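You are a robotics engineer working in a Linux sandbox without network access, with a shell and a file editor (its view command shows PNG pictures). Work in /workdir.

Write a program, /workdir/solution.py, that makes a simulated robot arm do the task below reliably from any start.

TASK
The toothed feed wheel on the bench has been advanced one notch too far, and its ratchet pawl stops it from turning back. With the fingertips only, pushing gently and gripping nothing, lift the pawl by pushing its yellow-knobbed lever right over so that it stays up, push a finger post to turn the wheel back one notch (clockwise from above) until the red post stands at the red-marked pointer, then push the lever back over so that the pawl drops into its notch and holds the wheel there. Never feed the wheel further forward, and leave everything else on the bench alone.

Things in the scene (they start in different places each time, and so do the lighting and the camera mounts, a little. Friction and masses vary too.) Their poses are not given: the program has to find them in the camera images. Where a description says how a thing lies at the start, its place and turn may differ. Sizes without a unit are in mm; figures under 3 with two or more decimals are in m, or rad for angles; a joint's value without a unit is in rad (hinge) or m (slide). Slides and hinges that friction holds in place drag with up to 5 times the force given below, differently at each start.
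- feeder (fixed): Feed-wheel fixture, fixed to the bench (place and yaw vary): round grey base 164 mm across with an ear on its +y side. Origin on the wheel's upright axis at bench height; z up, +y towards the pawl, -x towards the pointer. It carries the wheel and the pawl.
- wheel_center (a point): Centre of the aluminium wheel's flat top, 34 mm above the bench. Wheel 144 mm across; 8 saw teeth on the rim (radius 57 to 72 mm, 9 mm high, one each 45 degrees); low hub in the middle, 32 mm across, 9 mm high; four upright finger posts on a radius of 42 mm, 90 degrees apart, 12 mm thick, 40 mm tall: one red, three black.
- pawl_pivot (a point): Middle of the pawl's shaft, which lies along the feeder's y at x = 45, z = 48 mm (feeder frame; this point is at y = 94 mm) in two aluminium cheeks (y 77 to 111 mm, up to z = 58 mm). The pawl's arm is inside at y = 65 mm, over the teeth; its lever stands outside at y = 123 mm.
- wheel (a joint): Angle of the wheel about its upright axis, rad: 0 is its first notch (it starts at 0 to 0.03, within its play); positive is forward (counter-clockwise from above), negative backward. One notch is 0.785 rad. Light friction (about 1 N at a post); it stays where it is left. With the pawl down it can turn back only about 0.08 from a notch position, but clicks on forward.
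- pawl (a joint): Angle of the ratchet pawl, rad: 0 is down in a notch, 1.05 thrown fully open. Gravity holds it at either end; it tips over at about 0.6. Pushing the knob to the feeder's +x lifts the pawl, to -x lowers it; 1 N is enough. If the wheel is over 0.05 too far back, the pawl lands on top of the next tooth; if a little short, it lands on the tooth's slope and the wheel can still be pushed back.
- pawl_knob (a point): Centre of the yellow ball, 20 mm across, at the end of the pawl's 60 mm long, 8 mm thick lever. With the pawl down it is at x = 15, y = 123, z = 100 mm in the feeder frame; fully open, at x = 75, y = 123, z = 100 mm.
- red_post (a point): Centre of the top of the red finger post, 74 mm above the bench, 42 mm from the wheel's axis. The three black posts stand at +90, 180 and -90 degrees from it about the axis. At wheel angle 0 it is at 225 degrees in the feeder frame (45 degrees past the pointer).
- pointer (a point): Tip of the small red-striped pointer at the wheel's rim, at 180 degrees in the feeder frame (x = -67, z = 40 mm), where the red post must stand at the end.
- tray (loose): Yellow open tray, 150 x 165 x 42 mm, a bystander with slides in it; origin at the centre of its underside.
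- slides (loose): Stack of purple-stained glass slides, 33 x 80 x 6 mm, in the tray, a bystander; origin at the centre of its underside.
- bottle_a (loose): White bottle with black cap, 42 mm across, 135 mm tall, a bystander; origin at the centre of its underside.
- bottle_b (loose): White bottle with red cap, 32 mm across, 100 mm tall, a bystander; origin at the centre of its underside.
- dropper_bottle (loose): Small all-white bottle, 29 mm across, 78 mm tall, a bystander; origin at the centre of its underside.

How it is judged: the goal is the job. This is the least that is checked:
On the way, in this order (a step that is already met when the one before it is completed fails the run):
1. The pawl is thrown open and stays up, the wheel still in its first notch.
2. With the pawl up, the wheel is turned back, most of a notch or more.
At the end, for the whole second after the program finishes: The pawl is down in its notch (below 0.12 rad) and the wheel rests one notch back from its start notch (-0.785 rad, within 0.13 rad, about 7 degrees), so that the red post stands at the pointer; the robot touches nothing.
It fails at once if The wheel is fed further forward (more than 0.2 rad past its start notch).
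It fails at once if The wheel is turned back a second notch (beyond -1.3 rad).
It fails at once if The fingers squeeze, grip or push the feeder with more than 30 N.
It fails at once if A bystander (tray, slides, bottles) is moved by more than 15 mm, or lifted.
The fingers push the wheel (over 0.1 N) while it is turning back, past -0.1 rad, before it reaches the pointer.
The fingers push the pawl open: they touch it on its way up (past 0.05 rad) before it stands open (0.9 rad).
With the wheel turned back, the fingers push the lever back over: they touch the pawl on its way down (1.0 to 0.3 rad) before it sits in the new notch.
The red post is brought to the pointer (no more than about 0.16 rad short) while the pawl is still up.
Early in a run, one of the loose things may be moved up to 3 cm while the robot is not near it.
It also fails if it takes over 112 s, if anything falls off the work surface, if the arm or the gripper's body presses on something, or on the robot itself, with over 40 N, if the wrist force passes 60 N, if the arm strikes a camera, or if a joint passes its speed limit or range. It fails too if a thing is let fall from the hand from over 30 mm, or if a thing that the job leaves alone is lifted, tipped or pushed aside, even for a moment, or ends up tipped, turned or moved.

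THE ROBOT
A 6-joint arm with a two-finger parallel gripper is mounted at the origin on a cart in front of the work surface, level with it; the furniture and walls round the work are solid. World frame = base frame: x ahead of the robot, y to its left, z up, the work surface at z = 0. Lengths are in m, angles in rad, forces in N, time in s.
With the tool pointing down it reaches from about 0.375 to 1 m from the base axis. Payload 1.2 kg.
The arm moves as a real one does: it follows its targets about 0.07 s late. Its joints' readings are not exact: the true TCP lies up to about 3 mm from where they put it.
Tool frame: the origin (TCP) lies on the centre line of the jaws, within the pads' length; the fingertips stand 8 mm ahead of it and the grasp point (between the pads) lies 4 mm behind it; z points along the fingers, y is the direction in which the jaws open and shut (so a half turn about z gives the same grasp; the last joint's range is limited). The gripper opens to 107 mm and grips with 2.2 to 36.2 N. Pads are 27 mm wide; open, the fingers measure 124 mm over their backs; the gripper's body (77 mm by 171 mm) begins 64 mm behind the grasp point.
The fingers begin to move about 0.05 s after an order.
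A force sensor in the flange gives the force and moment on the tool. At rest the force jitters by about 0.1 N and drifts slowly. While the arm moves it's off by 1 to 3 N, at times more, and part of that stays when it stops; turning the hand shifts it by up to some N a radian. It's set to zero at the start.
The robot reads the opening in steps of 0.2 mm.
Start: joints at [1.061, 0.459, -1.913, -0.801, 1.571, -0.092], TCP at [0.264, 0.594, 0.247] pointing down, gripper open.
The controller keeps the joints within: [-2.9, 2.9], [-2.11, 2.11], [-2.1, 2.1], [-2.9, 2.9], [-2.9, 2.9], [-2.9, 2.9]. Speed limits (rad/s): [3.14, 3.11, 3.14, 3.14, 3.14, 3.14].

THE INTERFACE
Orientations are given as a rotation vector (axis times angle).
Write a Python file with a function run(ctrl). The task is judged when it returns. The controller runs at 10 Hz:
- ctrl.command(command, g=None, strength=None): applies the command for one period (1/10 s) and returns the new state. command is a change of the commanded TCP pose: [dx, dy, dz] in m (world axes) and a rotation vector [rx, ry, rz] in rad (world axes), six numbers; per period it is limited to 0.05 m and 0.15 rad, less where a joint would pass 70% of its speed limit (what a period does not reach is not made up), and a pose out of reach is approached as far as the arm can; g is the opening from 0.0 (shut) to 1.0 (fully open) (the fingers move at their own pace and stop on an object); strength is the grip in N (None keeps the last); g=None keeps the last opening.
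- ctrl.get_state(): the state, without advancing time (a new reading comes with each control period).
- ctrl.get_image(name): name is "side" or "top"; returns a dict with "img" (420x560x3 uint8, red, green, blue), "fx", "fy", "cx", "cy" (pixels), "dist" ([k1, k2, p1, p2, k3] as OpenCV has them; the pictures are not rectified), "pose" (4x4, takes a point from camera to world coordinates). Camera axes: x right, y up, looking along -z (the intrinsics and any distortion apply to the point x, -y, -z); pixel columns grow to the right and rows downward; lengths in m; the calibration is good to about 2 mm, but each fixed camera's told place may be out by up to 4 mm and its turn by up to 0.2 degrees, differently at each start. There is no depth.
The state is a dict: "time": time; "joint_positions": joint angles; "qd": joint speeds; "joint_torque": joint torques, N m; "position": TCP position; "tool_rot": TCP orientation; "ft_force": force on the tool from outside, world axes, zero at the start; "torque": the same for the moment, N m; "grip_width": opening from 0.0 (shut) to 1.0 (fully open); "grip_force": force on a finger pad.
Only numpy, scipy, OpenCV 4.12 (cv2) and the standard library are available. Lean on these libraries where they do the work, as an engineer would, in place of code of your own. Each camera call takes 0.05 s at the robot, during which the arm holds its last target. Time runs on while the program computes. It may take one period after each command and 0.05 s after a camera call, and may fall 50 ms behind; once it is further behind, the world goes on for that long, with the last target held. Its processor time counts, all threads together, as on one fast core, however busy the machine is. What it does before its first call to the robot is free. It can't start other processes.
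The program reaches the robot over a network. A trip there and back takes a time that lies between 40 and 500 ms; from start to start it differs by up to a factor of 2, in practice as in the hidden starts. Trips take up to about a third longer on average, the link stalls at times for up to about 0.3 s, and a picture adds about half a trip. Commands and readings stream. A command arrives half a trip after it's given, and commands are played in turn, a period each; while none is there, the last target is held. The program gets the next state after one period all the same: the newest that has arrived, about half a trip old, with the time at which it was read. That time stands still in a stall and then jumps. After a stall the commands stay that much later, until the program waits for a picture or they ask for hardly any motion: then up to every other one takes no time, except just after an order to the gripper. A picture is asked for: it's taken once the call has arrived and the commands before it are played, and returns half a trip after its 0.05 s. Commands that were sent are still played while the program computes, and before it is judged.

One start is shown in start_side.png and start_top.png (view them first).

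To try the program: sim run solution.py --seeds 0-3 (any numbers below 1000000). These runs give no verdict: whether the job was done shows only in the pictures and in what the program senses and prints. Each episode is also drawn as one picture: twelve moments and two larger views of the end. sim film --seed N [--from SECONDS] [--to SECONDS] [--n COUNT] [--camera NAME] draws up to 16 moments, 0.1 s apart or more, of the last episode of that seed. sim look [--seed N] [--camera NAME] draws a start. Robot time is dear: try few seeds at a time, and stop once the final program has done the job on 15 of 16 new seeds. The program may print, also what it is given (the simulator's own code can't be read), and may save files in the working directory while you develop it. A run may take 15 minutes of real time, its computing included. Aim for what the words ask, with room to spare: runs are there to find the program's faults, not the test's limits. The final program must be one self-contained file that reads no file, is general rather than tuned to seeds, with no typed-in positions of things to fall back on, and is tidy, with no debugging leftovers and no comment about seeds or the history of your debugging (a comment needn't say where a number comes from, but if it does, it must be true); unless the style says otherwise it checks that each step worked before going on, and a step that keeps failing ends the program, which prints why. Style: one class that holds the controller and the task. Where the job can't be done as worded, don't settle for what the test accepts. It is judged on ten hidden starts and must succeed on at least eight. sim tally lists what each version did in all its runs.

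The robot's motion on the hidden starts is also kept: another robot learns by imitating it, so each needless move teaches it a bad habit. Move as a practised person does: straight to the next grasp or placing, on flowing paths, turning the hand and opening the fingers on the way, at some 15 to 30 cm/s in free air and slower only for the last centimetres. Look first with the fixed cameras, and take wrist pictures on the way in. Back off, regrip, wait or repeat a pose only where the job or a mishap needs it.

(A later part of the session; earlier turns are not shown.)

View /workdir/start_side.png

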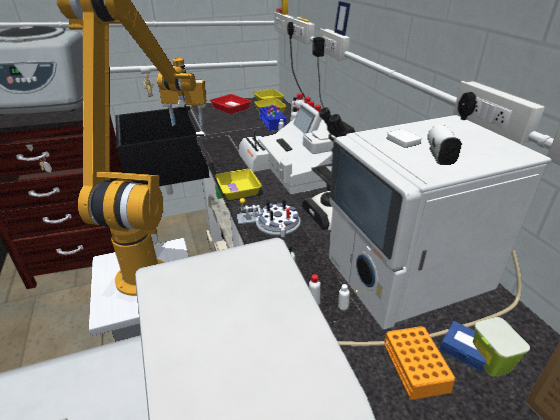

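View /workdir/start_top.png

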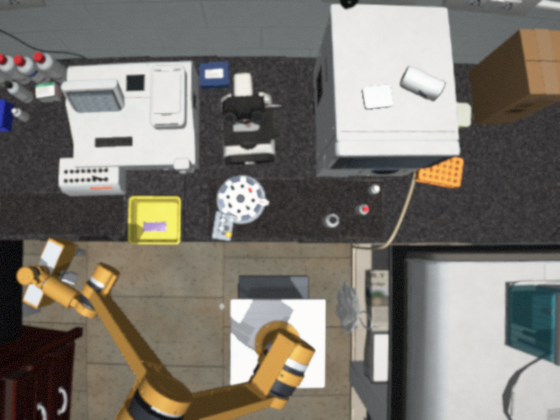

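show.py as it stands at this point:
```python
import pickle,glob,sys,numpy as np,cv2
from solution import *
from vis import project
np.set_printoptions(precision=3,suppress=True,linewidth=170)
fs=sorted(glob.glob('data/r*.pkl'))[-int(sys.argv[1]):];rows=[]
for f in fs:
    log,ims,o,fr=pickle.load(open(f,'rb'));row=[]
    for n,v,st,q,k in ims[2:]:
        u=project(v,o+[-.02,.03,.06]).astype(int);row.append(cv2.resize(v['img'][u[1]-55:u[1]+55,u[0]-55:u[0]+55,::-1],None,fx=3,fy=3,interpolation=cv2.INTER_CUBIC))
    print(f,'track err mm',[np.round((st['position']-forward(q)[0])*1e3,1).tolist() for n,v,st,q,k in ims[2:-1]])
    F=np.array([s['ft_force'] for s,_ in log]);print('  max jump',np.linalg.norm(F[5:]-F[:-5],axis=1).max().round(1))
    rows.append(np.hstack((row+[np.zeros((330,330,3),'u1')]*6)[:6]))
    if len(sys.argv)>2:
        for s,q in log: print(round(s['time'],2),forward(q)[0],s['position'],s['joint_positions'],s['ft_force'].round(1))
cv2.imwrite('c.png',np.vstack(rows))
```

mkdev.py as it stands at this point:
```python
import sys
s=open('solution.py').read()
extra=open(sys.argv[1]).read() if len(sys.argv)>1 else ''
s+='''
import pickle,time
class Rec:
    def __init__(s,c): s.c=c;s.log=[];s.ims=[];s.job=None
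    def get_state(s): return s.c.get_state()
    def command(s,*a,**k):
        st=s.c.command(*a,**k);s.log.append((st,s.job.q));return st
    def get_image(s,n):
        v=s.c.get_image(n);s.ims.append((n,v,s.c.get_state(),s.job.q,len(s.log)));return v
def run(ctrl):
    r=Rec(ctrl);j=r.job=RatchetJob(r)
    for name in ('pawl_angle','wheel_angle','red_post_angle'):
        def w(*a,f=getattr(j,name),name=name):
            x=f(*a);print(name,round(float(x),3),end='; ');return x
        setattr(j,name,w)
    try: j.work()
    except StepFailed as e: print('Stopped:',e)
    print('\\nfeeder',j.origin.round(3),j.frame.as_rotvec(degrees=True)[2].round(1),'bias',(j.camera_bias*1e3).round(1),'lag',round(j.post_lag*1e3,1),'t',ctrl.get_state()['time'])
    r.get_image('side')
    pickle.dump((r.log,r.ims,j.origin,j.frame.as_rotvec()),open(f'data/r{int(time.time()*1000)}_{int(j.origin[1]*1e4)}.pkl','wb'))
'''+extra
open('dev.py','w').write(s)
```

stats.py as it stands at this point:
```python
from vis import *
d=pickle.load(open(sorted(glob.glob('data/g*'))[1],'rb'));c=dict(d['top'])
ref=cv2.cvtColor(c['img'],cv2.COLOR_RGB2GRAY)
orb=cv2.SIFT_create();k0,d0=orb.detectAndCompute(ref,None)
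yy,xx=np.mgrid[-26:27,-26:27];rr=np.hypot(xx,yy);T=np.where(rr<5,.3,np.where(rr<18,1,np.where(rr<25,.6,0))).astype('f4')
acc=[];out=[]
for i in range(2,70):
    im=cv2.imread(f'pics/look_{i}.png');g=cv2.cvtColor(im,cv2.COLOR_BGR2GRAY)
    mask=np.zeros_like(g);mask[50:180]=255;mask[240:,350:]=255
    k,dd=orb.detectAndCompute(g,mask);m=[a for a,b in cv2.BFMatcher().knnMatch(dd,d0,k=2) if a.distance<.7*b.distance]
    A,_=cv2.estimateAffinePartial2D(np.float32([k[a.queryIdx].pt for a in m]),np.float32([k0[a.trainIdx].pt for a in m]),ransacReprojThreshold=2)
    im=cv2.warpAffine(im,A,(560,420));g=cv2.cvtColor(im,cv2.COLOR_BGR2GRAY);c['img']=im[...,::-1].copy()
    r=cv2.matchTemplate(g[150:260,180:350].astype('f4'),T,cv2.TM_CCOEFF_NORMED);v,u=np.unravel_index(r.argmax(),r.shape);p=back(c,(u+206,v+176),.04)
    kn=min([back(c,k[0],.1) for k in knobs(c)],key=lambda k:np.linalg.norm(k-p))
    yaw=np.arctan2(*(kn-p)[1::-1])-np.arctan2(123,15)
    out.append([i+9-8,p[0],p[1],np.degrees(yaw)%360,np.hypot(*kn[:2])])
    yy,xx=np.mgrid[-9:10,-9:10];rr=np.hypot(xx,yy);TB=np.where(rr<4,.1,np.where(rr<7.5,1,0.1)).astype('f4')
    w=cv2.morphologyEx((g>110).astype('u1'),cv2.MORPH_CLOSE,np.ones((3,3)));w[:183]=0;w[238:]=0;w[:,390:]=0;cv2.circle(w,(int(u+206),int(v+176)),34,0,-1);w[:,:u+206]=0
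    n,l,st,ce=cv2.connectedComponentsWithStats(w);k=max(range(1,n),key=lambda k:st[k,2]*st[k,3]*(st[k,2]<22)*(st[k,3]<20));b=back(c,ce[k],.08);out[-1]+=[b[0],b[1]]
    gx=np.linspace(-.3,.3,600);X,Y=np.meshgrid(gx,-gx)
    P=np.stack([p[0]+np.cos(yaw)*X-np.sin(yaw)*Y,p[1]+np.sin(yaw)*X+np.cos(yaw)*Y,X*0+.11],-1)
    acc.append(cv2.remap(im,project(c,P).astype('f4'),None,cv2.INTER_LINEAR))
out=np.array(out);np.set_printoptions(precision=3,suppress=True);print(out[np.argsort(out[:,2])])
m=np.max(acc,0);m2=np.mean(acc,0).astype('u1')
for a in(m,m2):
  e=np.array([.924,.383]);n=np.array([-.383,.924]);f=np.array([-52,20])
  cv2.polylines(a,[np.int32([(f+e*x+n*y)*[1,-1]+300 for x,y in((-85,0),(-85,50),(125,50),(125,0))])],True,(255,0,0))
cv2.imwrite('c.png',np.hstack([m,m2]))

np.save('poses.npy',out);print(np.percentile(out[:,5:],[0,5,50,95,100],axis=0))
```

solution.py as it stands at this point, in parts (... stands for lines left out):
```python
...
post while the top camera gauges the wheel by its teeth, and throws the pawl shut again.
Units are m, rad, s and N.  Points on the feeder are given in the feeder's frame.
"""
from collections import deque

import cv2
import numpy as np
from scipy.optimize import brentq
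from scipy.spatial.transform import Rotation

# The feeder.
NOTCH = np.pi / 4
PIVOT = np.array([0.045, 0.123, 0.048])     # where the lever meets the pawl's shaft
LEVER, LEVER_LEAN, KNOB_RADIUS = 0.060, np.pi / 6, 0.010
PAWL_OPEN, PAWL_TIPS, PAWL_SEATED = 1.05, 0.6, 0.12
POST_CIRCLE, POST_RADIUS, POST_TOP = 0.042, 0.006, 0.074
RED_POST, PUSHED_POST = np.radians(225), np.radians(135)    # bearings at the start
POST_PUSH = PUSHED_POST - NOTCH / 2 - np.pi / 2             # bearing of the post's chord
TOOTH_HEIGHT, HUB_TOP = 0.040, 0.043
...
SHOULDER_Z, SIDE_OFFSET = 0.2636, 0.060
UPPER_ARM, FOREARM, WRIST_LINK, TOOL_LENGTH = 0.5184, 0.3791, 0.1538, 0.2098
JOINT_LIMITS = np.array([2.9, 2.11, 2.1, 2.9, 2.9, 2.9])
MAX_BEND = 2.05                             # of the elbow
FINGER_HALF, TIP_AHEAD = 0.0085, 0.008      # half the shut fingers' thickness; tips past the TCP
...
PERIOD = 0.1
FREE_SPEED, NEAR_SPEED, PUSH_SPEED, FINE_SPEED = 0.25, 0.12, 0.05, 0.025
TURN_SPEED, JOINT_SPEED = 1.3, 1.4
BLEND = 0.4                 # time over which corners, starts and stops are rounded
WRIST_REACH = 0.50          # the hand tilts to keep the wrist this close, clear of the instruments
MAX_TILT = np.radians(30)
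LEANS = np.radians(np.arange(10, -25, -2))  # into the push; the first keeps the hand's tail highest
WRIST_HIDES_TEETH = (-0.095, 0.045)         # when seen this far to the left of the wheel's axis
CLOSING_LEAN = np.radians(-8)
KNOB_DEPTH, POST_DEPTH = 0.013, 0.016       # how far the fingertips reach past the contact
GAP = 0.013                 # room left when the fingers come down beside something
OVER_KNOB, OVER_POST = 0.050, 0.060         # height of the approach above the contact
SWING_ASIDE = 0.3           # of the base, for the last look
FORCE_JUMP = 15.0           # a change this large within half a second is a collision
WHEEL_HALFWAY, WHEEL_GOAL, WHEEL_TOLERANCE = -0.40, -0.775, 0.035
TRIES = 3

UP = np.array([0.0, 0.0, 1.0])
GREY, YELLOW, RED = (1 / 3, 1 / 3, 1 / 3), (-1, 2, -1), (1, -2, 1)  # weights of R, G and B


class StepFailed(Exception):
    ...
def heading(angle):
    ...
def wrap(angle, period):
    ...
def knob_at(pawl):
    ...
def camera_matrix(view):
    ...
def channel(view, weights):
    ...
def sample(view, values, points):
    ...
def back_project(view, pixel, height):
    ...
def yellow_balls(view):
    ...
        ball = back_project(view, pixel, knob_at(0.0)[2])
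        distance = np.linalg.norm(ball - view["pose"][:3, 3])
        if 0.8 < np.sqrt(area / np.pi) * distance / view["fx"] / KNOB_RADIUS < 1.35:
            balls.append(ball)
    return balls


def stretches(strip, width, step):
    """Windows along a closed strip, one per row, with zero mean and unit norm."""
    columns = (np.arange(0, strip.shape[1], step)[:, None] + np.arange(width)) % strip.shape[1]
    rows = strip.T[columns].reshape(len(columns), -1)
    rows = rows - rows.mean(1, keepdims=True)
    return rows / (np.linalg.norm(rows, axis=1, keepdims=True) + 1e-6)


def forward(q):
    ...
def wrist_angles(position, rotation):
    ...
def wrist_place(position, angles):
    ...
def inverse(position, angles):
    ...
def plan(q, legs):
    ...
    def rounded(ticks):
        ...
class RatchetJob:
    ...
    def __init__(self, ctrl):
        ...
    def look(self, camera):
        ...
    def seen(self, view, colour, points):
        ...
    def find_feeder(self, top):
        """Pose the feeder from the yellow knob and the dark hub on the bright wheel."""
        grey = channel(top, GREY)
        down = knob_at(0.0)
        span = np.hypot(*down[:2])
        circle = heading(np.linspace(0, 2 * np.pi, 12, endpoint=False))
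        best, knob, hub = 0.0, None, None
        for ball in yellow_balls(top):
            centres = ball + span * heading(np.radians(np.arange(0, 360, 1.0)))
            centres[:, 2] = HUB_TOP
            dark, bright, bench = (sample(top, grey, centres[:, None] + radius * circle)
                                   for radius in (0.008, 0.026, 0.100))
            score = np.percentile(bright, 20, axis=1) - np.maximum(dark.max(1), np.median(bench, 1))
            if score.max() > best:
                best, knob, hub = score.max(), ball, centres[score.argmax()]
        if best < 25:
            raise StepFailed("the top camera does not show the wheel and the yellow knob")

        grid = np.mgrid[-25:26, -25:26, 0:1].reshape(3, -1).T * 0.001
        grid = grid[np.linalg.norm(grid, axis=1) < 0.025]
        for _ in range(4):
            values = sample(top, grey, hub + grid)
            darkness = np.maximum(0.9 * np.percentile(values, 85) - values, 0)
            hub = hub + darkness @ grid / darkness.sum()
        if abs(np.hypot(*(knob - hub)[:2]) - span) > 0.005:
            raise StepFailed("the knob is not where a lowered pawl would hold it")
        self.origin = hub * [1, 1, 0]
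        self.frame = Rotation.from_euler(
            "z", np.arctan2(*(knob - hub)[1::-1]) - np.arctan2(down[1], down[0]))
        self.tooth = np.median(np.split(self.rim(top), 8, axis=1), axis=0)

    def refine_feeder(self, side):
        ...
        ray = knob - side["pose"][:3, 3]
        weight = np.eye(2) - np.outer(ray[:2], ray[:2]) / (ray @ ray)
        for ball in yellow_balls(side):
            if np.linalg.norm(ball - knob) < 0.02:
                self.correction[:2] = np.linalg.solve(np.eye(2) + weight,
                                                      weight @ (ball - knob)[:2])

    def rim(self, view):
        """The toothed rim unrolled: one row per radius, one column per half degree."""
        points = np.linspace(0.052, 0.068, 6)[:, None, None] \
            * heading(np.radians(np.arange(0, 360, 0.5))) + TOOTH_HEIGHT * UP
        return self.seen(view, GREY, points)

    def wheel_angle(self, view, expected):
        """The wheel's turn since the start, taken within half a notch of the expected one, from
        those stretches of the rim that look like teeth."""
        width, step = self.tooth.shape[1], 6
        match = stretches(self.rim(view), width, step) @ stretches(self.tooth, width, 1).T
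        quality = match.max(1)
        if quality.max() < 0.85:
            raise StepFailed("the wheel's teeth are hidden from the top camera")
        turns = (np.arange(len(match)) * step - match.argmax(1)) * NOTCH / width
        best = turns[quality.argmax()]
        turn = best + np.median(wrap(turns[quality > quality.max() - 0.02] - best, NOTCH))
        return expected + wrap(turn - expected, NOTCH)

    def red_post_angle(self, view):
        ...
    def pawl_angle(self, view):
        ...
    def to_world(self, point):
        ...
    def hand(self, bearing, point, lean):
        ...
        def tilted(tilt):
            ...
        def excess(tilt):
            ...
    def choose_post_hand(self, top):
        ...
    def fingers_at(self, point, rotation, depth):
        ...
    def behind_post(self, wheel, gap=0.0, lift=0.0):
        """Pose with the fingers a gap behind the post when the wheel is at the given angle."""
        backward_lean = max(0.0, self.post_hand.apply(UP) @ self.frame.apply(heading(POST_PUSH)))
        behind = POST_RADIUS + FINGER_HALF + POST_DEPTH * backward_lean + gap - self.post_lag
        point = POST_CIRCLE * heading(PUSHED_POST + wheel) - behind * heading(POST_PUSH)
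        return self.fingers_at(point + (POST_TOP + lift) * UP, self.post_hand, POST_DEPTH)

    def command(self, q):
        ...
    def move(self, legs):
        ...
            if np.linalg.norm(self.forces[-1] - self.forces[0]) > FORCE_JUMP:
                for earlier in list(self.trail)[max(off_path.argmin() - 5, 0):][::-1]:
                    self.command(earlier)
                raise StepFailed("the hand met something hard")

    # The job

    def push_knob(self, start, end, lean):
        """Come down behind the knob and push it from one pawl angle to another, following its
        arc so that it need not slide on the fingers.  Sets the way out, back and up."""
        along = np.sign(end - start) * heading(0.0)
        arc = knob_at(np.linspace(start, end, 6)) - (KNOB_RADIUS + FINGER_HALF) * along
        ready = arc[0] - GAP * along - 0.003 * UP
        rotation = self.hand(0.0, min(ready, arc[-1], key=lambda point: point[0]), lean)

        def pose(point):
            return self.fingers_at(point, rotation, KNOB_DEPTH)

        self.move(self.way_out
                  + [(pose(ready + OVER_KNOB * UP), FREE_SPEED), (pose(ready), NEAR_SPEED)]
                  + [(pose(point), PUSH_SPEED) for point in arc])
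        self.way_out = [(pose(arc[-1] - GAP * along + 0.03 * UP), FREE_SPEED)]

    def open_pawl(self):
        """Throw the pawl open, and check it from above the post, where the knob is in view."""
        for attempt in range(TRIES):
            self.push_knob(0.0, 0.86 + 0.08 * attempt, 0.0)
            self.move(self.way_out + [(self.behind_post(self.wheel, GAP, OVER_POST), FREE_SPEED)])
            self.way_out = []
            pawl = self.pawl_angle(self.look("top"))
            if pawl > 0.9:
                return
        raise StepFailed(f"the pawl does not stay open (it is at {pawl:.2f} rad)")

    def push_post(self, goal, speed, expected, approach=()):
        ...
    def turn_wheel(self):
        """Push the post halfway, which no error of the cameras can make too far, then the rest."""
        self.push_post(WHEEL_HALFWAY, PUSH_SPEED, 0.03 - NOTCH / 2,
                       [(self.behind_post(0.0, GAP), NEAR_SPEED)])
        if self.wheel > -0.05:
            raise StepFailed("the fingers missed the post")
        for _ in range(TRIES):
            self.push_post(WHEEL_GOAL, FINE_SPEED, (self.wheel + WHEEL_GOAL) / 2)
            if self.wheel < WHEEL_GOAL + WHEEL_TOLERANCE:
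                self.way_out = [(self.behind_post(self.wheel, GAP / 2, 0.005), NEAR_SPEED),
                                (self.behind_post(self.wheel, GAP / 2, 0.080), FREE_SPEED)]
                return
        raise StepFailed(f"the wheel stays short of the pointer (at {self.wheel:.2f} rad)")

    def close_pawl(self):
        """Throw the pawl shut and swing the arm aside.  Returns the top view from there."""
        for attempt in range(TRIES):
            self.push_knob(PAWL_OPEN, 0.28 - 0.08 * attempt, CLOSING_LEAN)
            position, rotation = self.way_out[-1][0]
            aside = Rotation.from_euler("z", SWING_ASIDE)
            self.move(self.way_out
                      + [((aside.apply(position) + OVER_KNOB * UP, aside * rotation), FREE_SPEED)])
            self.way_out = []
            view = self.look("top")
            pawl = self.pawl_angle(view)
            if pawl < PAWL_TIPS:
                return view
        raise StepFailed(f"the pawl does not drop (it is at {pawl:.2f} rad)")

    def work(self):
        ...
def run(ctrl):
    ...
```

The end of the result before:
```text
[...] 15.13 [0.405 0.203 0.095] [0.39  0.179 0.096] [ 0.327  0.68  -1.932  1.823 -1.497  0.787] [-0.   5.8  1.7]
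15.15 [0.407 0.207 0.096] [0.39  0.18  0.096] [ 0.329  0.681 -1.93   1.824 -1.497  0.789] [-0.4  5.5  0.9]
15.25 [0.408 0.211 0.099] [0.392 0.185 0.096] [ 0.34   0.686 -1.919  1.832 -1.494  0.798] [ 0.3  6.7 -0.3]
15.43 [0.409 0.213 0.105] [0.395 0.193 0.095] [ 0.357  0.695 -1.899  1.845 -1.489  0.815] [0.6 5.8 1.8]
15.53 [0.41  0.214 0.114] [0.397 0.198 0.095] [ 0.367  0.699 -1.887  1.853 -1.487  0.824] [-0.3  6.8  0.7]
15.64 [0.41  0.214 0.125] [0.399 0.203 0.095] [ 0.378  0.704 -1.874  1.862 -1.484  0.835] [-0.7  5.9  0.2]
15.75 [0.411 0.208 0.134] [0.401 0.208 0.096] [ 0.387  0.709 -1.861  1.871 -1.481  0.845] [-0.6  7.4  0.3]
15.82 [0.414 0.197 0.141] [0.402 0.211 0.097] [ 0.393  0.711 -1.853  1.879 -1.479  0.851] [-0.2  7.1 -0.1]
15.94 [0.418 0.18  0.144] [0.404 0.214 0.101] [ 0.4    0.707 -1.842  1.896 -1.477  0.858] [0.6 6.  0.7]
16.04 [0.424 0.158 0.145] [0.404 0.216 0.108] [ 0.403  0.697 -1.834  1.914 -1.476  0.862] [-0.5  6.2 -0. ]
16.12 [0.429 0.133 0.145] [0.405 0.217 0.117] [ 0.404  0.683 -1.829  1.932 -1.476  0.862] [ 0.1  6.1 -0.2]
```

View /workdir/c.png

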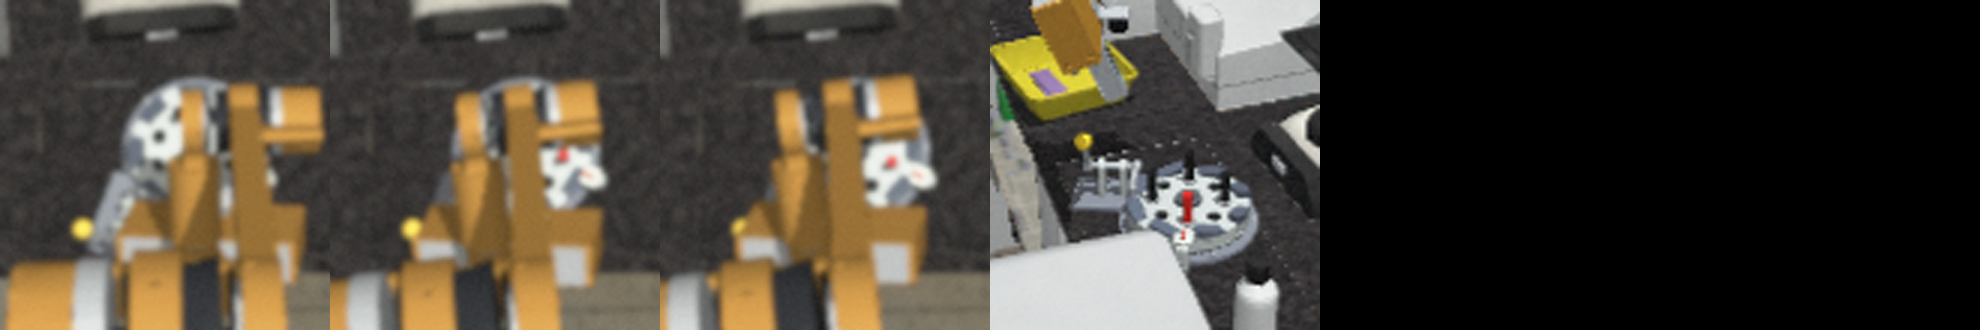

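```bash
cd /workdir; sed -i 's/j.camera_bias/j.correction/' mkdev.py; python3 mkdev.py; for s in 65 25 44 15; do sim run dev.py --seeds $s; done; python3 show.py 4
```

View /workdir/c.png

```text
seed 65: ran (17.87 s)
  peaks (forces smoothed over 0.04 s; joint_speed as a share of its limit): {'wrist_N': 11.4, 'joint_speed': 0.56}
  printed:
    pawl_angle 1.07; wheel_angle -0.34; wheel_angle -0.803; pawl_angle 0.0; pawl_angle 0.0; red_post_angle -0.803; wheel_angle -0.803; Done: the pawl is at 0.00 rad and the wheel has turned -0.803 rad
    
    feeder [ 0.482 -0.046  0.   ] 38.3 bias [-0.4 -2.   0. ] lag 1.4 t 15.9833
seed 65 drawn, picture: /workdir/pics/film_6_65.png
1 run
seed 25: stopped at 0.67 s: the program stopped with an error, or used up its computing time (0.67 s)
  peaks (forces smoothed over 0.04 s; joint_speed as a share of its limit): {'wrist_N': 0.01, 'joint_speed': 0.0}
  printed:
    Traceback (most recent call last):
      File "/workdir/dev.py", line 472, in run
        print('\nfeeder',j.origin.round(3),j.frame.as_rotvec(degrees=True)[2].round(1),'bias',(j.correction*1e3).round(1),'lag',round(j.post_lag*1e3,1),'t',ctrl.get_state()['time'])
                         ^^^^^^^^^^^^^^
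    AttributeError: 'NoneType' object has no attribute 'round'
    Stopped: the knob is not where a lowered pawl would hold it
1 run
seed 44: ran (18.06 s)
  peaks (forces smoothed over 0.04 s; joint_speed as a share of its limit): {'wrist_N': 11.51, 'joint_speed': 0.54}
  printed:
    pawl_angle 1.07; wheel_angle -0.323; wheel_angle -0.803; pawl_angle -0.02; pawl_angle -0.02; red_post_angle -0.785; wheel_angle -0.803; Done: the pawl is at -0.02 rad and the wheel has turned -0.803 rad
    
    feeder [0.482 0.05  0.   ] 96.8 bias [-0.4 -0.4  0. ] lag 2.2 t 16.275
seed 44 drawn, picture: /workdir/pics/film_8_44.png
1 run
seed 15: ran (17.57 s)
  peaks (forces smoothed over 0.04 s; joint_speed as a share of its limit): {'wrist_N': 6.06, 'joint_speed': 0.48}
  printed:
    pawl_angle 1.05; wheel_angle -0.436; wheel_angle -0.794; pawl_angle -0.01; pawl_angle -0.01; red_post_angle -0.803; wheel_angle -0.794; Done: the pawl is at -0.01 rad and the wheel has turned -0.794 rad
    
    feeder [0.487 0.157 0.   ] 60.4 bias [0. 0. 0.] lag -2.3 t 15.7333
seed 15 drawn, picture: /workdir/pics/film_9_15.png
1 run
data/r1799218091420_698.pkl track err mm [[-4.8, 2.6, 0.1], [-4.6, 2.7, 0.3], [-4.8, 2.7, 0.3]]
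  max jump 23.5
data/r1799218419338_-461.pkl track err mm [[0.4, 0.4, 1.2], [-2.6, 1.1, 0.6], [0.1, 0.3, 0.6], [0.3, 0.2, 0.9]]
  max jump 11.9
data/r1799218438020_499.pkl track err mm [[0.1, -0.2, 1.0], [-0.2, -0.7, 0.6], [0.4, 0.3, 0.6], [0.2, 0.3, 1.0]]
  max jump 12.3
data/r1799218456040_1567.pkl track err mm [[0.2, 0.5, 0.8], [-0.2, 0.2, 0.7], [0.3, 0.3, 0.6], [0.1, 0.3, 0.9]]
  max jump 6.2
```

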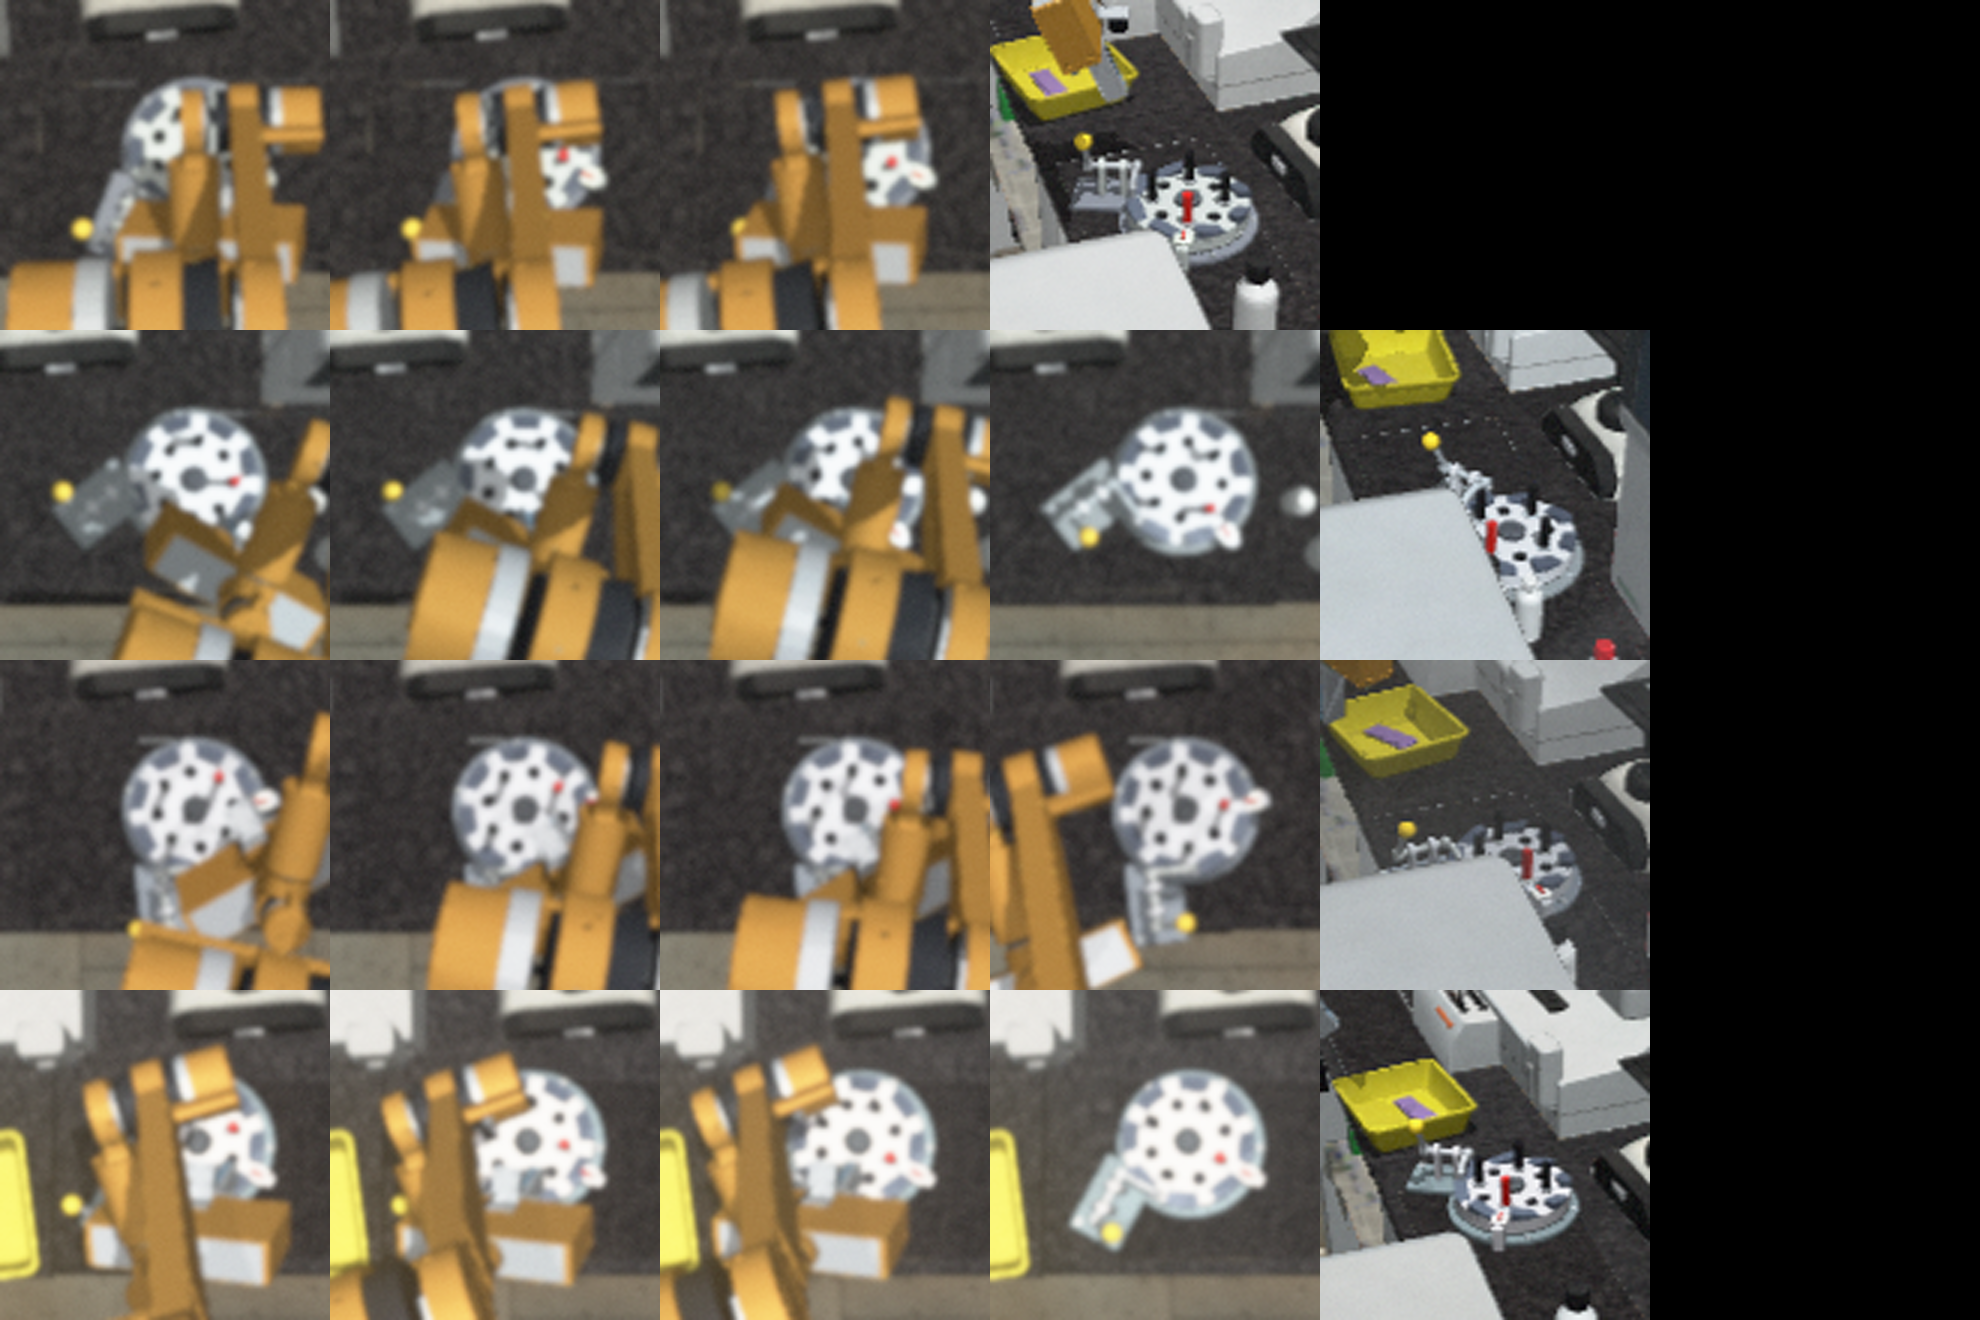

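```bash
cd /workdir; cat > push.py <<'E'
import pickle,glob,sys
from solution import *
np.set_printoptions(precision=1,suppress=True,linewidth=170)
for f in sorted(glob.glob('data/r*.pkl'))[-int(sys.argv[1]):]:
    log,ims,o,fr=pickle.load(open(f,'rb'));H=(Rotation.from_rotvec(fr)*Rotation.from_euler('z',POST_PUSH)).inv();print(f)
    a,b=ims[2][4],ims[4][4];F0=log[a+6][0]['ft_force']
    for i in range(a+6,b+6):
        s,q=log[i];print(round(s['time'],2),H.apply(forward(q)[0]-o)*1e3,H.apply(s['position']-o)*1e3,H.apply(s['ft_force']-F0),'LOOK' if i+1 in[m[4] for m in ims] else '')
    F=np.array([s['ft_force'] for s,_ in log]);d=np.linalg.norm(F[5:]-F[:-5],axis=1);print([m[4] for m in ims],[(i+5,round(x)) for i,x in enumerate(d) if x>5])
E
python3 push.py 3
```

```text
data/r1799218419338_-461.pkl
8.33 [-44.4  35.5  73. ] [-46.3  35.1 107.5] [0. 0. 0.] 
8.41 [-41.4  35.9  68.4] [-46.4  35.   99.4] [ 0.  -0.2 -0.1] 
8.5 [-37.2  36.4  66.7] [-46.4  35.3  88.3] [ 1.1 -0.5 -0.1] 
8.59 [-32.2  36.9  66.6] [-46.   35.6  78.9] [-0.2 -1.7 -1.4] 
8.72 [-27.2  37.4  66.7] [-43.2  35.9  70.8] [ 0.4 -1.1 -0.1] 
8.82 [-23.1  37.9  66.7] [-40.   36.6  68. ] [-0.5  0.   0.4] 
8.91 [-20.1  38.3  66.7] [-35.7  37.   67.1] [-0.5 -0.6 -0.6] 
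9.03 [-18.3  38.5  66.7] [-31.2  37.7  67.2] [-5.9  1.9 -0.3] 
9.13 [-17.7  38.6  66.7] [-26.3  39.8  67.3] [-5.6  4.1 -0.5] LOOK
9.66 [-17.3  38.5  66.7] [-18.   41.3  67.3] [-3.8  4.4 -0.9] 
9.78 [-16.4  38.3  66.7] [-18.   41.3  67.3] [-4.1  4.2 -0.8] 
9.88 [-14.9  38.1  66.7] [-18.   41.3  67.3] [-3.9  4.3 -0.5] 
9.98 [-12.8  37.7  66.7] [-18.   41.3  67.3] [-4.4  4.9 -0.3] 
10.1 [-10.3  37.3  66.7] [-17.5  41.4  67.3] [-4.3  5.1 -1.1] 
10.2 [-7.9 36.9 66.7] [-16.2  40.8  67.3] [-4.1  3.8 -0.1] 
10.25 [-5.4 36.4 66.7] [-15.4  40.5  67.3] [-4.2  4.4  0. ] 
10.38 [-3.1 36.1 66.7] [-12.6  39.9  67.3] [-3.8  3.8 -0.5] 
10.49 [-1.5 35.8 66.7] [-9.6 39.2 67.3] [-3.1  2.7  0.2] 
10.57 [-0.4 35.6 66.7] [-7.5 38.7 67.4] [-3.1  2.6  0.4] 
10.69 [ 0.1 35.5 66.7] [-4.6 38.1 67.4] [-3.1  2.9  0.2] 
10.77 [ 0.2 35.5 66.7] [-2.8 37.3 67.4] [-2.6  2.7 -0.1] LOOK
11.37 [-1.  35.4 68.1] [ 0.5 35.6 67.3] [-2.3  3.2  0.8] 
11.46 [-2.5 35.2 74.8] [ 0.5 35.6 67.3] [-2.   3.4  0.6] 
11.57 [-3.9 34.8 87.4] [ 0.5 35.6 67.3] [-2.3  2.6  0.9] 
11.68 [ -4.9  34.5 105.2] [ 0.2 34.8 67.8] [-0.4 -0.7 -0.2] 
11.76 [ -0.3  35.7 122.9] [-0.6 34.6 70.3] [-0.4 -0.9 -0.9] 
11.87 [ 10.6  38.3 135.9] [-2.6 34.9 80.4] [-0.  -0.8 -0.4] 
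[0, 0, 63, 78, 90, 132, 132] [(76, 7), (77, 8), (78, 7), (79, 6), (80, 6), (96, 6), (111, 10), (112, 12), (116, 8), (117, 11)]
data/r1799218438020_499.pkl
8.75 [-42.3  35.7  73.4] [-45.1  34.8 108.1] [0. 0. 0.] 
8.85 [-39.2  36.1  68.8] [-45.   35.   96.5] [1.  0.6 1. ] 
8.95 [-35.   36.5  67. ] [-44.3  35.3  84.8] [-0.6  0.1  0.2] 
9.07 [-30.   37.1  67. ] [-42.5  35.7  74.7] [-0.1  1.   0.7] 
9.12 [-25.   37.6  67. ] [-41.   35.9  71.5] [-0.1  0.1  0.6] 
9.28 [-20.9  38.1  67. ] [-35.3  36.3  67.5] [-0.3  0.8  0.9] 
9.37 [-18.   38.4  67. ] [-31.   36.8  67. ] [-2.9 -0.2 -0.1] 
9.47 [-16.2  38.7  67. ] [-27.3  38.   67.3] [-7.4  5.4 -1. ] 
9.57 [-15.6  38.7  67. ] [-22.6  38.8  67.5] [-5.2  4.9  1.2] LOOK
10.06 [-15.2  38.7  67. ] [-16.   39.3  67.7] [-3.7  4.5  1.4] 
10.21 [-14.2  38.5  67. ] [-16.   39.3  67.7] [-3.7  4.9  1.3] 
10.3 [-12.7  38.3  67. ] [-16.   39.3  67.7] [-3.8  4.6  1.6] 
10.39 [-10.6  37.9  67. ] [-15.9  39.3  67.6] [-4.   5.1  2. ] 
10.46 [-8.2 37.5 67. ] [-15.5  39.3  67.6] [-3.7  5.5  2. ] 
10.6 [-5.7 37.1 67. ] [-13.7  38.9  67.6] [-3.5  4.5  2.3] 
10.71 [-3.2 36.7 67. ] [-11.4  38.5  67.6] [-3.8  4.   1.1] 
10.79 [-0.8 36.3 67. ] [-10.3  38.2  67.6] [-4.3  4.1  1.5] 
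10.89 [ 1. 36. 67.] [-7.8 37.8 67.6] [-3.5  3.4  1.7] 
10.97 [ 2.2 35.8 67. ] [-5.5 37.3 67.6] [-3.6  3.7  1.6] 
11.1 [ 2.9 35.7 67. ] [-2.2 36.5 67.7] [-2.7  3.6  1.4] 
11.2 [ 3.  35.7 67. ] [ 0.1 36.  67.7] [-3.3  3.9  1. ] LOOK
11.74 [ 1.9 35.6 68.5] [ 3.1 35.3 67.7] [-2.8  2.9  1.3] 
11.82 [ 0.2 35.4 75.2] [ 3.1 35.3 67.7] [-3.1  3.1  1.5] 
11.94 [-1.5 35.  87.7] [ 3.1 35.3 67.7] [-2.5  2.5  0.9] 
12.05 [ -2.7  34.8 105.5] [ 3.1 35.3 68.8] [-0.4  0.9  0.3] 
12.15 [  2.2  36.2 123.4] [ 2.1 35.5 73.8] [-0.5  1.6 -0.1] 
12.25 [ 13.7  39.  136.4] [-0.  35.1 85.4] [-0.2  1.3  0.5] 
[0, 0, 69, 84, 96, 137, 137] [(11, 5), (82, 9), (83, 6), (84, 6), (85, 5), (86, 5), (119, 11), (123, 5), (124, 12)]
data/r1799218456040_1567.pkl
8.14 [-42.1  35.   73.5] [-44.2  34.2 111.1] [0. 0. 0.] 
8.25 [-39.1  35.3  68.9] [-44.3  34.3  98.7] [ 0.1 -0.2 -0.8] 
8.35 [-34.9  35.8  67.2] [-44.4  34.7  86.8] [ 0.6  0.7 -1.2] 
8.45 [-29.9  36.3  67.2] [-43.6  34.9  77.4] [-0.8 -0.6 -1.1] 
8.54 [-24.9  36.9  67.2] [-41.6  35.6  71.7] [-0.5 -0.  -1.2] 
8.64 [-20.8  37.3  67.2] [-37.9  35.9  68.3] [ 0.2 -0.2 -1.1] 
8.76 [-17.8  37.7  67.2] [-32.9  36.   67.7] [-5.4 -0.6 -3.2] 
8.83 [-16.   37.9  67.2] [-29.5  37.5  67.8] [-4.9  3.  -2.9] 
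8.95 [-15.4  38.   67.2] [-24.1  38.6  67.9] [-4.5  3.4 -1.5] LOOK
9.6 [-15.   37.9  67.2] [-15.2  38.2  67.9] [-3.7  3.5 -0. ] 
9.7 [-14.1  37.7  67.2] [-15.2  38.2  67.9] [-3.4  3.3 -0.3] 
9.81 [-12.6  37.3  67.2] [-15.2  38.1  67.9] [-3.6  3.4  0. ] 
9.89 [-10.5  36.9  67.2] [-15.   37.9  67.9] [-3.4  2.7 -0.4] 
10.03 [-8.1 36.3 67.2] [-14.1  37.5  67.8] [-2.8  2.4  0.4] 
10.14 [-5.7 35.8 67.2] [-13.1  37.3  67.8] [-3.2  3.9  0.5] 
10.24 [-3.8 35.4 67.2] [-11.2  36.8  67.8] [-2.7  2.6  0.5] 
10.34 [-2.5 35.2 67.2] [-8.7 36.2 67.8] [-2.9  2.7 -1. ] 
10.44 [-1.7 35.  67.2] [-6.2 35.7 67.7] [-2.7  2.6 -0.9] 
10.54 [-1.6 35.  67.2] [-4.  35.3 67.7] [-2.6  2.5 -0.2] LOOK
10.94 [-2.7 34.9 68.7] [-1.2 34.7 67.8] [-2.6  2.1 -1.1] 
11.12 [-4.2 34.7 75.4] [-1.2 34.7 67.8] [-2.7  2.1 -1.3] 
11.26 [-5.6 34.3 87.9] [-1.2 34.7 67.8] [-2.2  1.9 -1.3] 
11.38 [ -6.4  34.2 105.8] [-1.4 34.3 68.4] [-1.1 -0.9 -2.9] 
11.47 [ -1.9  35.4 123.6] [-2.7 34.1 73.6] [ 0.1 -1.4 -1.9] 
11.56 [  9.1  38.  136.9] [-4.5 34.4 83.2] [ 0.9 -0.7 -1.2] 
[0, 0, 61, 76, 86, 129, 129] [(73, 6), (74, 6), (75, 5), (77, 5), (78, 5), (90, 5)]
```

```bash
cd /workdir; cat > knob.py <<'E'
import pickle,glob,sys
from solution import *
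np.set_printoptions(precision=1,suppress=True,linewidth=170)
for f in sorted(glob.glob('data/r*.pkl'))[-int(sys.argv[1]):][:2]:
    log,ims,o,fr=pickle.load(open(f,'rb'));H=Rotation.from_rotvec(fr).inv();print(f)
    for a,b in((ims[2][4]-24,ims[2][4]-8),(ims[4][4]+17,ims[4][4]+33)):
      F0=log[a][0]['ft_force'];print()
      for s,q in log[a:b]: print(round(s['time'],2),H.apply(s['position']-o)*1e3,H.apply(s['ft_force']-F0))
E
python3 knob.py 3
```

```text
data/r1799218419338_-461.pkl

4.77 [-12.7 120.2  96.3] [0. 0. 0.]
4.87 [ -8.4 119.9  95.2] [1.1 0.6 0.3]
4.97 [ -3.2 119.7  97. ] [0.8 0.3 0.4]
5.08 [  1.  119.7  99.2] [-0.7 -0.2  2.9]
5.17 [  5.1 119.7 100.8] [-0.8 -0.1  2.1]
5.27 [ 10.6 119.6 101.8] [ 0.1 -0.4  1.4]
5.37 [ 15.5 119.6 102.7] [0.7 0.7 1.3]
5.47 [ 20.8 119.6 103.3] [ 0.5 -0.   0.3]
5.52 [ 22.9 119.6 103.4] [0.6 0.3 1.4]
5.67 [ 30.6 119.6 103.3] [ 1.1 -0.   0.9]
5.76 [ 34.7 119.6 102.8] [ 0.5 -0.5  1. ]
5.87 [ 39.3 119.7 101.9] [ 1.3  0.  -0.2]
5.97 [ 42.3 119.7 101.2] [ 2.2 -1.1  0.3]
6.05 [ 44.  119.7 100.8] [ 0.8 -0.6  0.3]
6.17 [ 45.  119.7 100.6] [ 0.9 -0.8  0.6]
6.25 [ 45.  119.7 100.7] [ 1.  -0.9  0.9]

13.07 [107.3 119.2 115. ] [0. 0. 0.]
13.17 [105.5 119.  105.7] [0.6 0.2 0.4]
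13.26 [102.9 118.8  99.5] [0.4 0.  0. ]
13.37 [ 99.2 118.8  95.9] [ 0.4 -0.2  0.2]
13.47 [ 96.3 118.9  95.9] [6.  1.7 6.4]
13.57 [ 92.3 118.9  98.5] [6.  4.  9.4]
13.66 [ 87.9 118.9 100.5] [ 0.9 -0.5  1.9]
13.77 [ 81.1 119.1 101.4] [ 0.4 -0.1  1.4]
13.88 [ 75.6 119.1 102.3] [0.5 0.9 0.6]
13.97 [ 70.7 119.1 103.2] [0.5 0.2 0.8]
14.07 [ 65.8 119.1 103.7] [ 0.5 -0.7  1.1]
14.18 [ 60.9 119.2 103.8] [ 0.2  0.1 -0.3]
14.26 [ 57.  119.2 103.6] [0.6 0.2 1.3]
14.38 [ 52.5 119.2 103.2] [-1.  -0.4  1.5]
14.47 [ 50.2 119.2 102.9] [-0.4  0.2  0.2]
14.57 [ 48.8 119.2 102.6] [-1.   0.5  0.2]
data/r1799218438020_499.pkl

5.31 [-14.3 122.8 102. ] [0. 0. 0.]
5.4 [-11.9 122.9  97.3] [-1.1  0.6 -1.5]
5.51 [ -8.1 122.9  95.2] [-0.4  0.2 -1.5]
5.6 [ -4.1 122.8  95.5] [-1.7  0.3 -0.2]
5.71 [  0.6 122.9  97.5] [-1.9  1.1  0.9]
5.78 [  4.2 122.9  99. ] [-1.   0.2  1.1]
5.89 [  9.5 123.1 100.7] [-1.1 -0.4 -0.6]
6.0 [ 14.7 123.1 102. ] [-1.3 -0.1  0.1]
6.08 [ 18.8 123.1 102.6] [-1.8 -0.6  0.5]
6.21 [ 24.9 123.  103.1] [-0.6  0.  -1. ]
6.3 [ 29.5 122.9 103.1] [-1.9  0.2 -0.1]
6.41 [ 34.8 122.8 103.1] [-1.4  0.9 -0.4]
6.51 [ 39.3 122.9 102.4] [-1.5  0.2 -0.3]
6.6 [ 42.6 122.9 101.5] [-0.8 -0.5 -1.2]
6.69 [ 44.7 123.  100.8] [-0.9 -0.2 -1.1]
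6.81 [ 46.1 123.  100.3] [-0.2 -0.3 -1.4]

13.41 [107.5 121.9 116.2] [0. 0. 0.]
13.41 [107.5 121.9 116.2] [0. 0. 0.]
13.62 [103.8 122.9  98.1] [-1.2 -1.1 -2.4]
13.76 [101.3 122.9  95.4] [-0.9 -0.3 -1.4]
13.83 [ 99.7 122.8  95.3] [-0.6 -0.5 -1.2]
13.92 [ 96.5 122.9  95.4] [ 2.7 -0.5  2.6]
14.03 [ 92.  123.   98.1] [ 6.6 -0.7  8.5]
14.13 [ 86.  122.7  99.2] [ 0.1 -1.5 -1.9]
14.25 [ 80.1 122.7 100.8] [ 0.   0.4 -1.1]
14.34 [ 75.7 122.8 101.9] [-0.4 -0.6 -1.1]
14.45 [ 70.4 122.8 102.7] [-0.8 -0.8 -1.1]
14.53 [ 66.4 122.8 103.1] [-0.2 -0.9 -1.6]
14.64 [ 61.  122.8 103.2] [ 0.6 -1.  -2. ]
14.75 [ 56.2 122.7 103.2] [-0.3 -0.3 -1.1]
14.84 [ 53.1 122.7 102.9] [-0.1 -0.6 -1.9]
14.93 [ 51.1 122.9 102.5] [-0.2 -1.  -2. ]
```

```bash
cd /workdir; python3 - <<'E'
s=open('solution.py').read()
def rep(a,b):
    global s
    assert s.count(a)==1,a
    s=s.replace(a,b)
def between(a,b,new):
    global s
    i=s.index(a);j=s.index(b,i);s=s[:i]+new+s[j:]
rep("import brentq","import brentq, minimize")
between("        grid = np.mgrid","        if abs(np.hypot",'''        def unevenness(shift):
            notches = np.split(unroll_rim(top, grey, hub + [*shift, 0]), 8, axis=1)
            return np.abs(notches - np.median(notches, axis=0)).mean()

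        # Seen from the true axis, all notches look alike.
        shift = minimize(unevenness, [0, 0], method="Nelder-Mead", options={
            "initial_simplex": [[-0.002, -0.002], [0.003, 0], [0, 0.003]],
            "xatol": 1e-4, "fatol": 1.0}).x
        hub = hub + [*shift, 0]
''')
rep("np.median(np.split(self.rim(top), 8, axis=1), axis=0)","np.median(np.split(unroll_rim(top, grey, hub), 8, axis=1), axis=0)")
between("    def rim(self","    def wheel_angle","")
rep("        match = stretches(self.rim(view), width, step) @","        rim = unroll_rim(view, channel(view, GREY), self.origin)\n        match = stretches(rim, width, step) @")
rep("def stretches(",'''def unroll_rim(view, grey, axis):
    """The toothed rim about a point on the axis: a row per radius, a column per half degree."""
    ring = np.linspace(0.052, 0.068, 6)[:, None, None] * heading(np.radians(np.arange(0, 360, 0.5)))
    return sample(view, grey, ring + [axis[0], axis[1], TOOTH_HEIGHT])


def stretches(''')
rep("CLOSING_LEAN = np.radians(-8)\n","")
rep(", CLOSING_LEAN)",")")
rep("0.86 + 0.08 * attempt, 0.0)","0.86 + 0.08 * attempt)")
between("    def push_knob","    def open_pawl",'''    def push_knob(self, start, end):
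        """Come down behind the knob and push it from one pawl angle to another.  The knob rises
        steeply at first and would jam against level fingers, so they come in rising too."""
        along = np.sign(end - start) * heading(0.0)
        touch, pushed = knob_at([start, end]) - (KNOB_RADIUS + FINGER_HALF) * along
        ready = touch - GAP * along - 0.013 * UP
        risen = touch + GAP * along + 0.006 * UP
        rotation = self.hand(0.0, min(ready, pushed, key=lambda point: point[0]), 0.0)

        def pose(point):
            return self.fingers_at(point, rotation, KNOB_DEPTH)

        self.move(self.way_out + [(pose(ready + OVER_KNOB * UP), FREE_SPEED),
                                  (pose(ready), NEAR_SPEED),
                                  (pose(risen), PUSH_SPEED), (pose(pushed), PUSH_SPEED)])
        self.way_out = [(pose(pushed - GAP * along + 0.03 * UP), FREE_SPEED)]

''')
rep("OVER_KNOB, OVER_POST = 0.050, 0.060 ","OVER_KNOB, OVER_POST = 0.055, 0.075 ")
rep('''        point = POST_CIRCLE * heading(PUSHED_POST + wheel) - behind * heading(POST_PUSH)
''','''        rolled = -POST_RADIUS * (wheel + NOTCH / 2)     # the post rolls along the fingers' backs
        point = POST_CIRCLE * heading(PUSHED_POST + wheel) - behind * heading(POST_PUSH) \\
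            + rolled * heading(POST_PUSH + np.pi / 2)
''')
rep("[(self.behind_post(0.0, GAP), NEAR_SPEED)])","[(self.behind_post(0.0, GAP), NEAR_SPEED),\n                        (self.behind_post(0.0), PUSH_SPEED)])")
rep("-0.40, -0.775, 0.035","-0.40, -0.765, 0.035")
open('solution.py','w').write(s)
E
cat > perc.py <<'E'
import pickle,glob,time,clear
from solution import *
np.set_printoptions(precision=4,suppress=True,linewidth=170)
d=pickle.load(open(sorted(glob.glob('data/g*'))[1],'rb'));c=dict(d['top']);R=[]
for i in range(2,70):
    c['img']=cv2.imread(f'pics/look_{i}.png')[...,::-1].copy();j=RatchetJob(clear.C());t=time.process_time()
    try: j.find_feeder(c)
    except StepFailed as e: print(i+1,e);continue
    t=time.process_time()-t
    k=min(yellow_balls(c),key=lambda b:np.linalg.norm(b-j.origin))
    m=stretches(unroll_rim(c,channel(c,GREY),j.origin),90,6)@stretches(j.tooth,90,1).T;ok=m.max(1)>.95
    tu=wrap((np.arange(len(m))*6-m.argmax(1))*NOTCH/90,NOTCH)[ok]
    yaw=j.frame.as_rotvec()[2];ph=np.angle((j.tooth[2:].mean(0)*np.exp(2j*np.pi*np.arange(90)/90)).sum())/8
    R.append([t,np.hypot(*(k-j.origin)[:2]),ok.mean(),np.abs(tu).max(),wrap(ph-yaw,NOTCH),j.pawl_angle(c),j.red_post_angle(c)])
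print('cpu span okfrac maxerr phase pawl red');print(np.percentile(R,[0,5,50,95,100],axis=0))
for f in sorted(glob.glob('data/r*'))[1:]:
    log,ims,o,fr=pickle.load(open(f,'rb'));j=RatchetJob(clear.C());j.find_feeder(ims[0][1]);print((j.origin-o)*1e3,[round(j.wheel_angle(m[1],e),3) for m,e in zip(ims[2:6],(0,-.4,-.8,-.8))])
E
python3 perc.py; python3 sweep.py | awk 'NR<16||NR>67'
```

```text
9 the knob is not where a lowered pawl would hold it
18 the knob is not where a lowered pawl would hold it
21 the knob is not where a lowered pawl would hold it
25 the knob is not where a lowered pawl would hold it
27 the knob is not where a lowered pawl would hold it
30 the knob is not where a lowered pawl would hold it
31 the knob is not where a lowered pawl would hold it
34 the top camera does not show the wheel and the yellow knob
48 the knob is not where a lowered pawl would hold it
56 the knob is not where a lowered pawl would hold it
63 the knob is not where a lowered pawl would hold it
65 the knob is not where a lowered pawl would hold it
cpu span okfrac maxerr phase pawl red
[[ 0.028   0.119   0.3417  0.0087 -0.025  -0.07   -0.0698]
 [ 0.0811  0.1192  0.525   0.0087  0.0093 -0.0425 -0.0175]
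 [ 0.0953  0.1206  0.8417  0.0087  0.0247 -0.01    0.0175]
 [ 0.1112  0.1233  0.8771  0.0436  0.0525  0.0025  0.0698]
 [ 0.1246  0.1243  0.9083  0.0524  0.0574  0.01    0.0873]]
[-0.2081  1.0619  0.    ] [np.float64(0.0), np.float64(-0.349), np.float64(-0.812), np.float64(-0.807)]
[-0.1547  1.3166  0.    ] [np.float64(0.009), np.float64(-0.349), np.float64(-0.82), np.float64(-0.82)]
[-0.1164  0.3089  0.    ] [np.float64(0.009), np.float64(-0.436), np.float64(-0.794), np.float64(-0.794)]
x y yaw lean | knobpx arc knobpx redpx arc | instr micro knob pawl tipz bodyz | bottle %hit T
0.478 -0.042    38   -11    29   105    43    85   216    16    12    46    32    53   104     0     1    14
0.501 -0.033    49    -7    26   111    40    83   216    28    39    38    31    53   104    -5     4    14
0.501 -0.029    62     2    24   129    31    74   216    28    73    21    27    53   112    -5     6    14
0.478 -0.022    58    -2    25   123    32    74   216    27    68    29    29    54   117     5     0    14
0.488 -0.016    59    -2    25   123    33    76   216    28    67    28    29    53   115     6     0    14
0.481 -0.013    60    -2    24   120    33    76   216    28    69    29    29    54   116     9     0    14
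0.478 -0.006    68     2    21   129    28    70   216    30    78    23    27    54   116    13     0    14
0.465 -0.003    57    -6    26   126    34    77   216    29    66    38    30    54   113    12     0    14
0.485 0.000    69     4    20   126    28    70   216    31    79    20    26    53   112    15     0    14
0.498 0.003    94     9    10   216    25    44   216    19   103    15    19    52    98    -6     1    14
0.472 0.004    40   -13    29    99    45    86   216    29    25    46    32    53   103    32     0    13
0.482 0.010    75     5    17   135    26    67   216    32    84    17    24    53   109    19     0    14
0.501 0.019    82     9    15   156    28    66   216    34    90    15    19    52    99    19     0    14
0.462 0.020    58    -6    26   120    35    78   216    34    66    39    30    54   114    34     0    14
0.495 0.172    89    -2    19   129    39    80   216    74    88    27    28    53   111   147     0    14
0.488 0.186    80   -10    24   126    44    87   216    79    97    43    31    52    95   159     0    13
[  0.46  -0.04  37.63 -14.09   1.77  81.    24.1   44.27 216.    16.24  12.28  13.84  19.25  51.97  90.38  -5.56   0.    13.3 ]
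[  0.48   0.07  72.34   0.35  18.36 130.5   35.69  76.04 216.    53.17  82.98  26.13  25.92  52.83 105.89  75.35   0.19  13.67]
```

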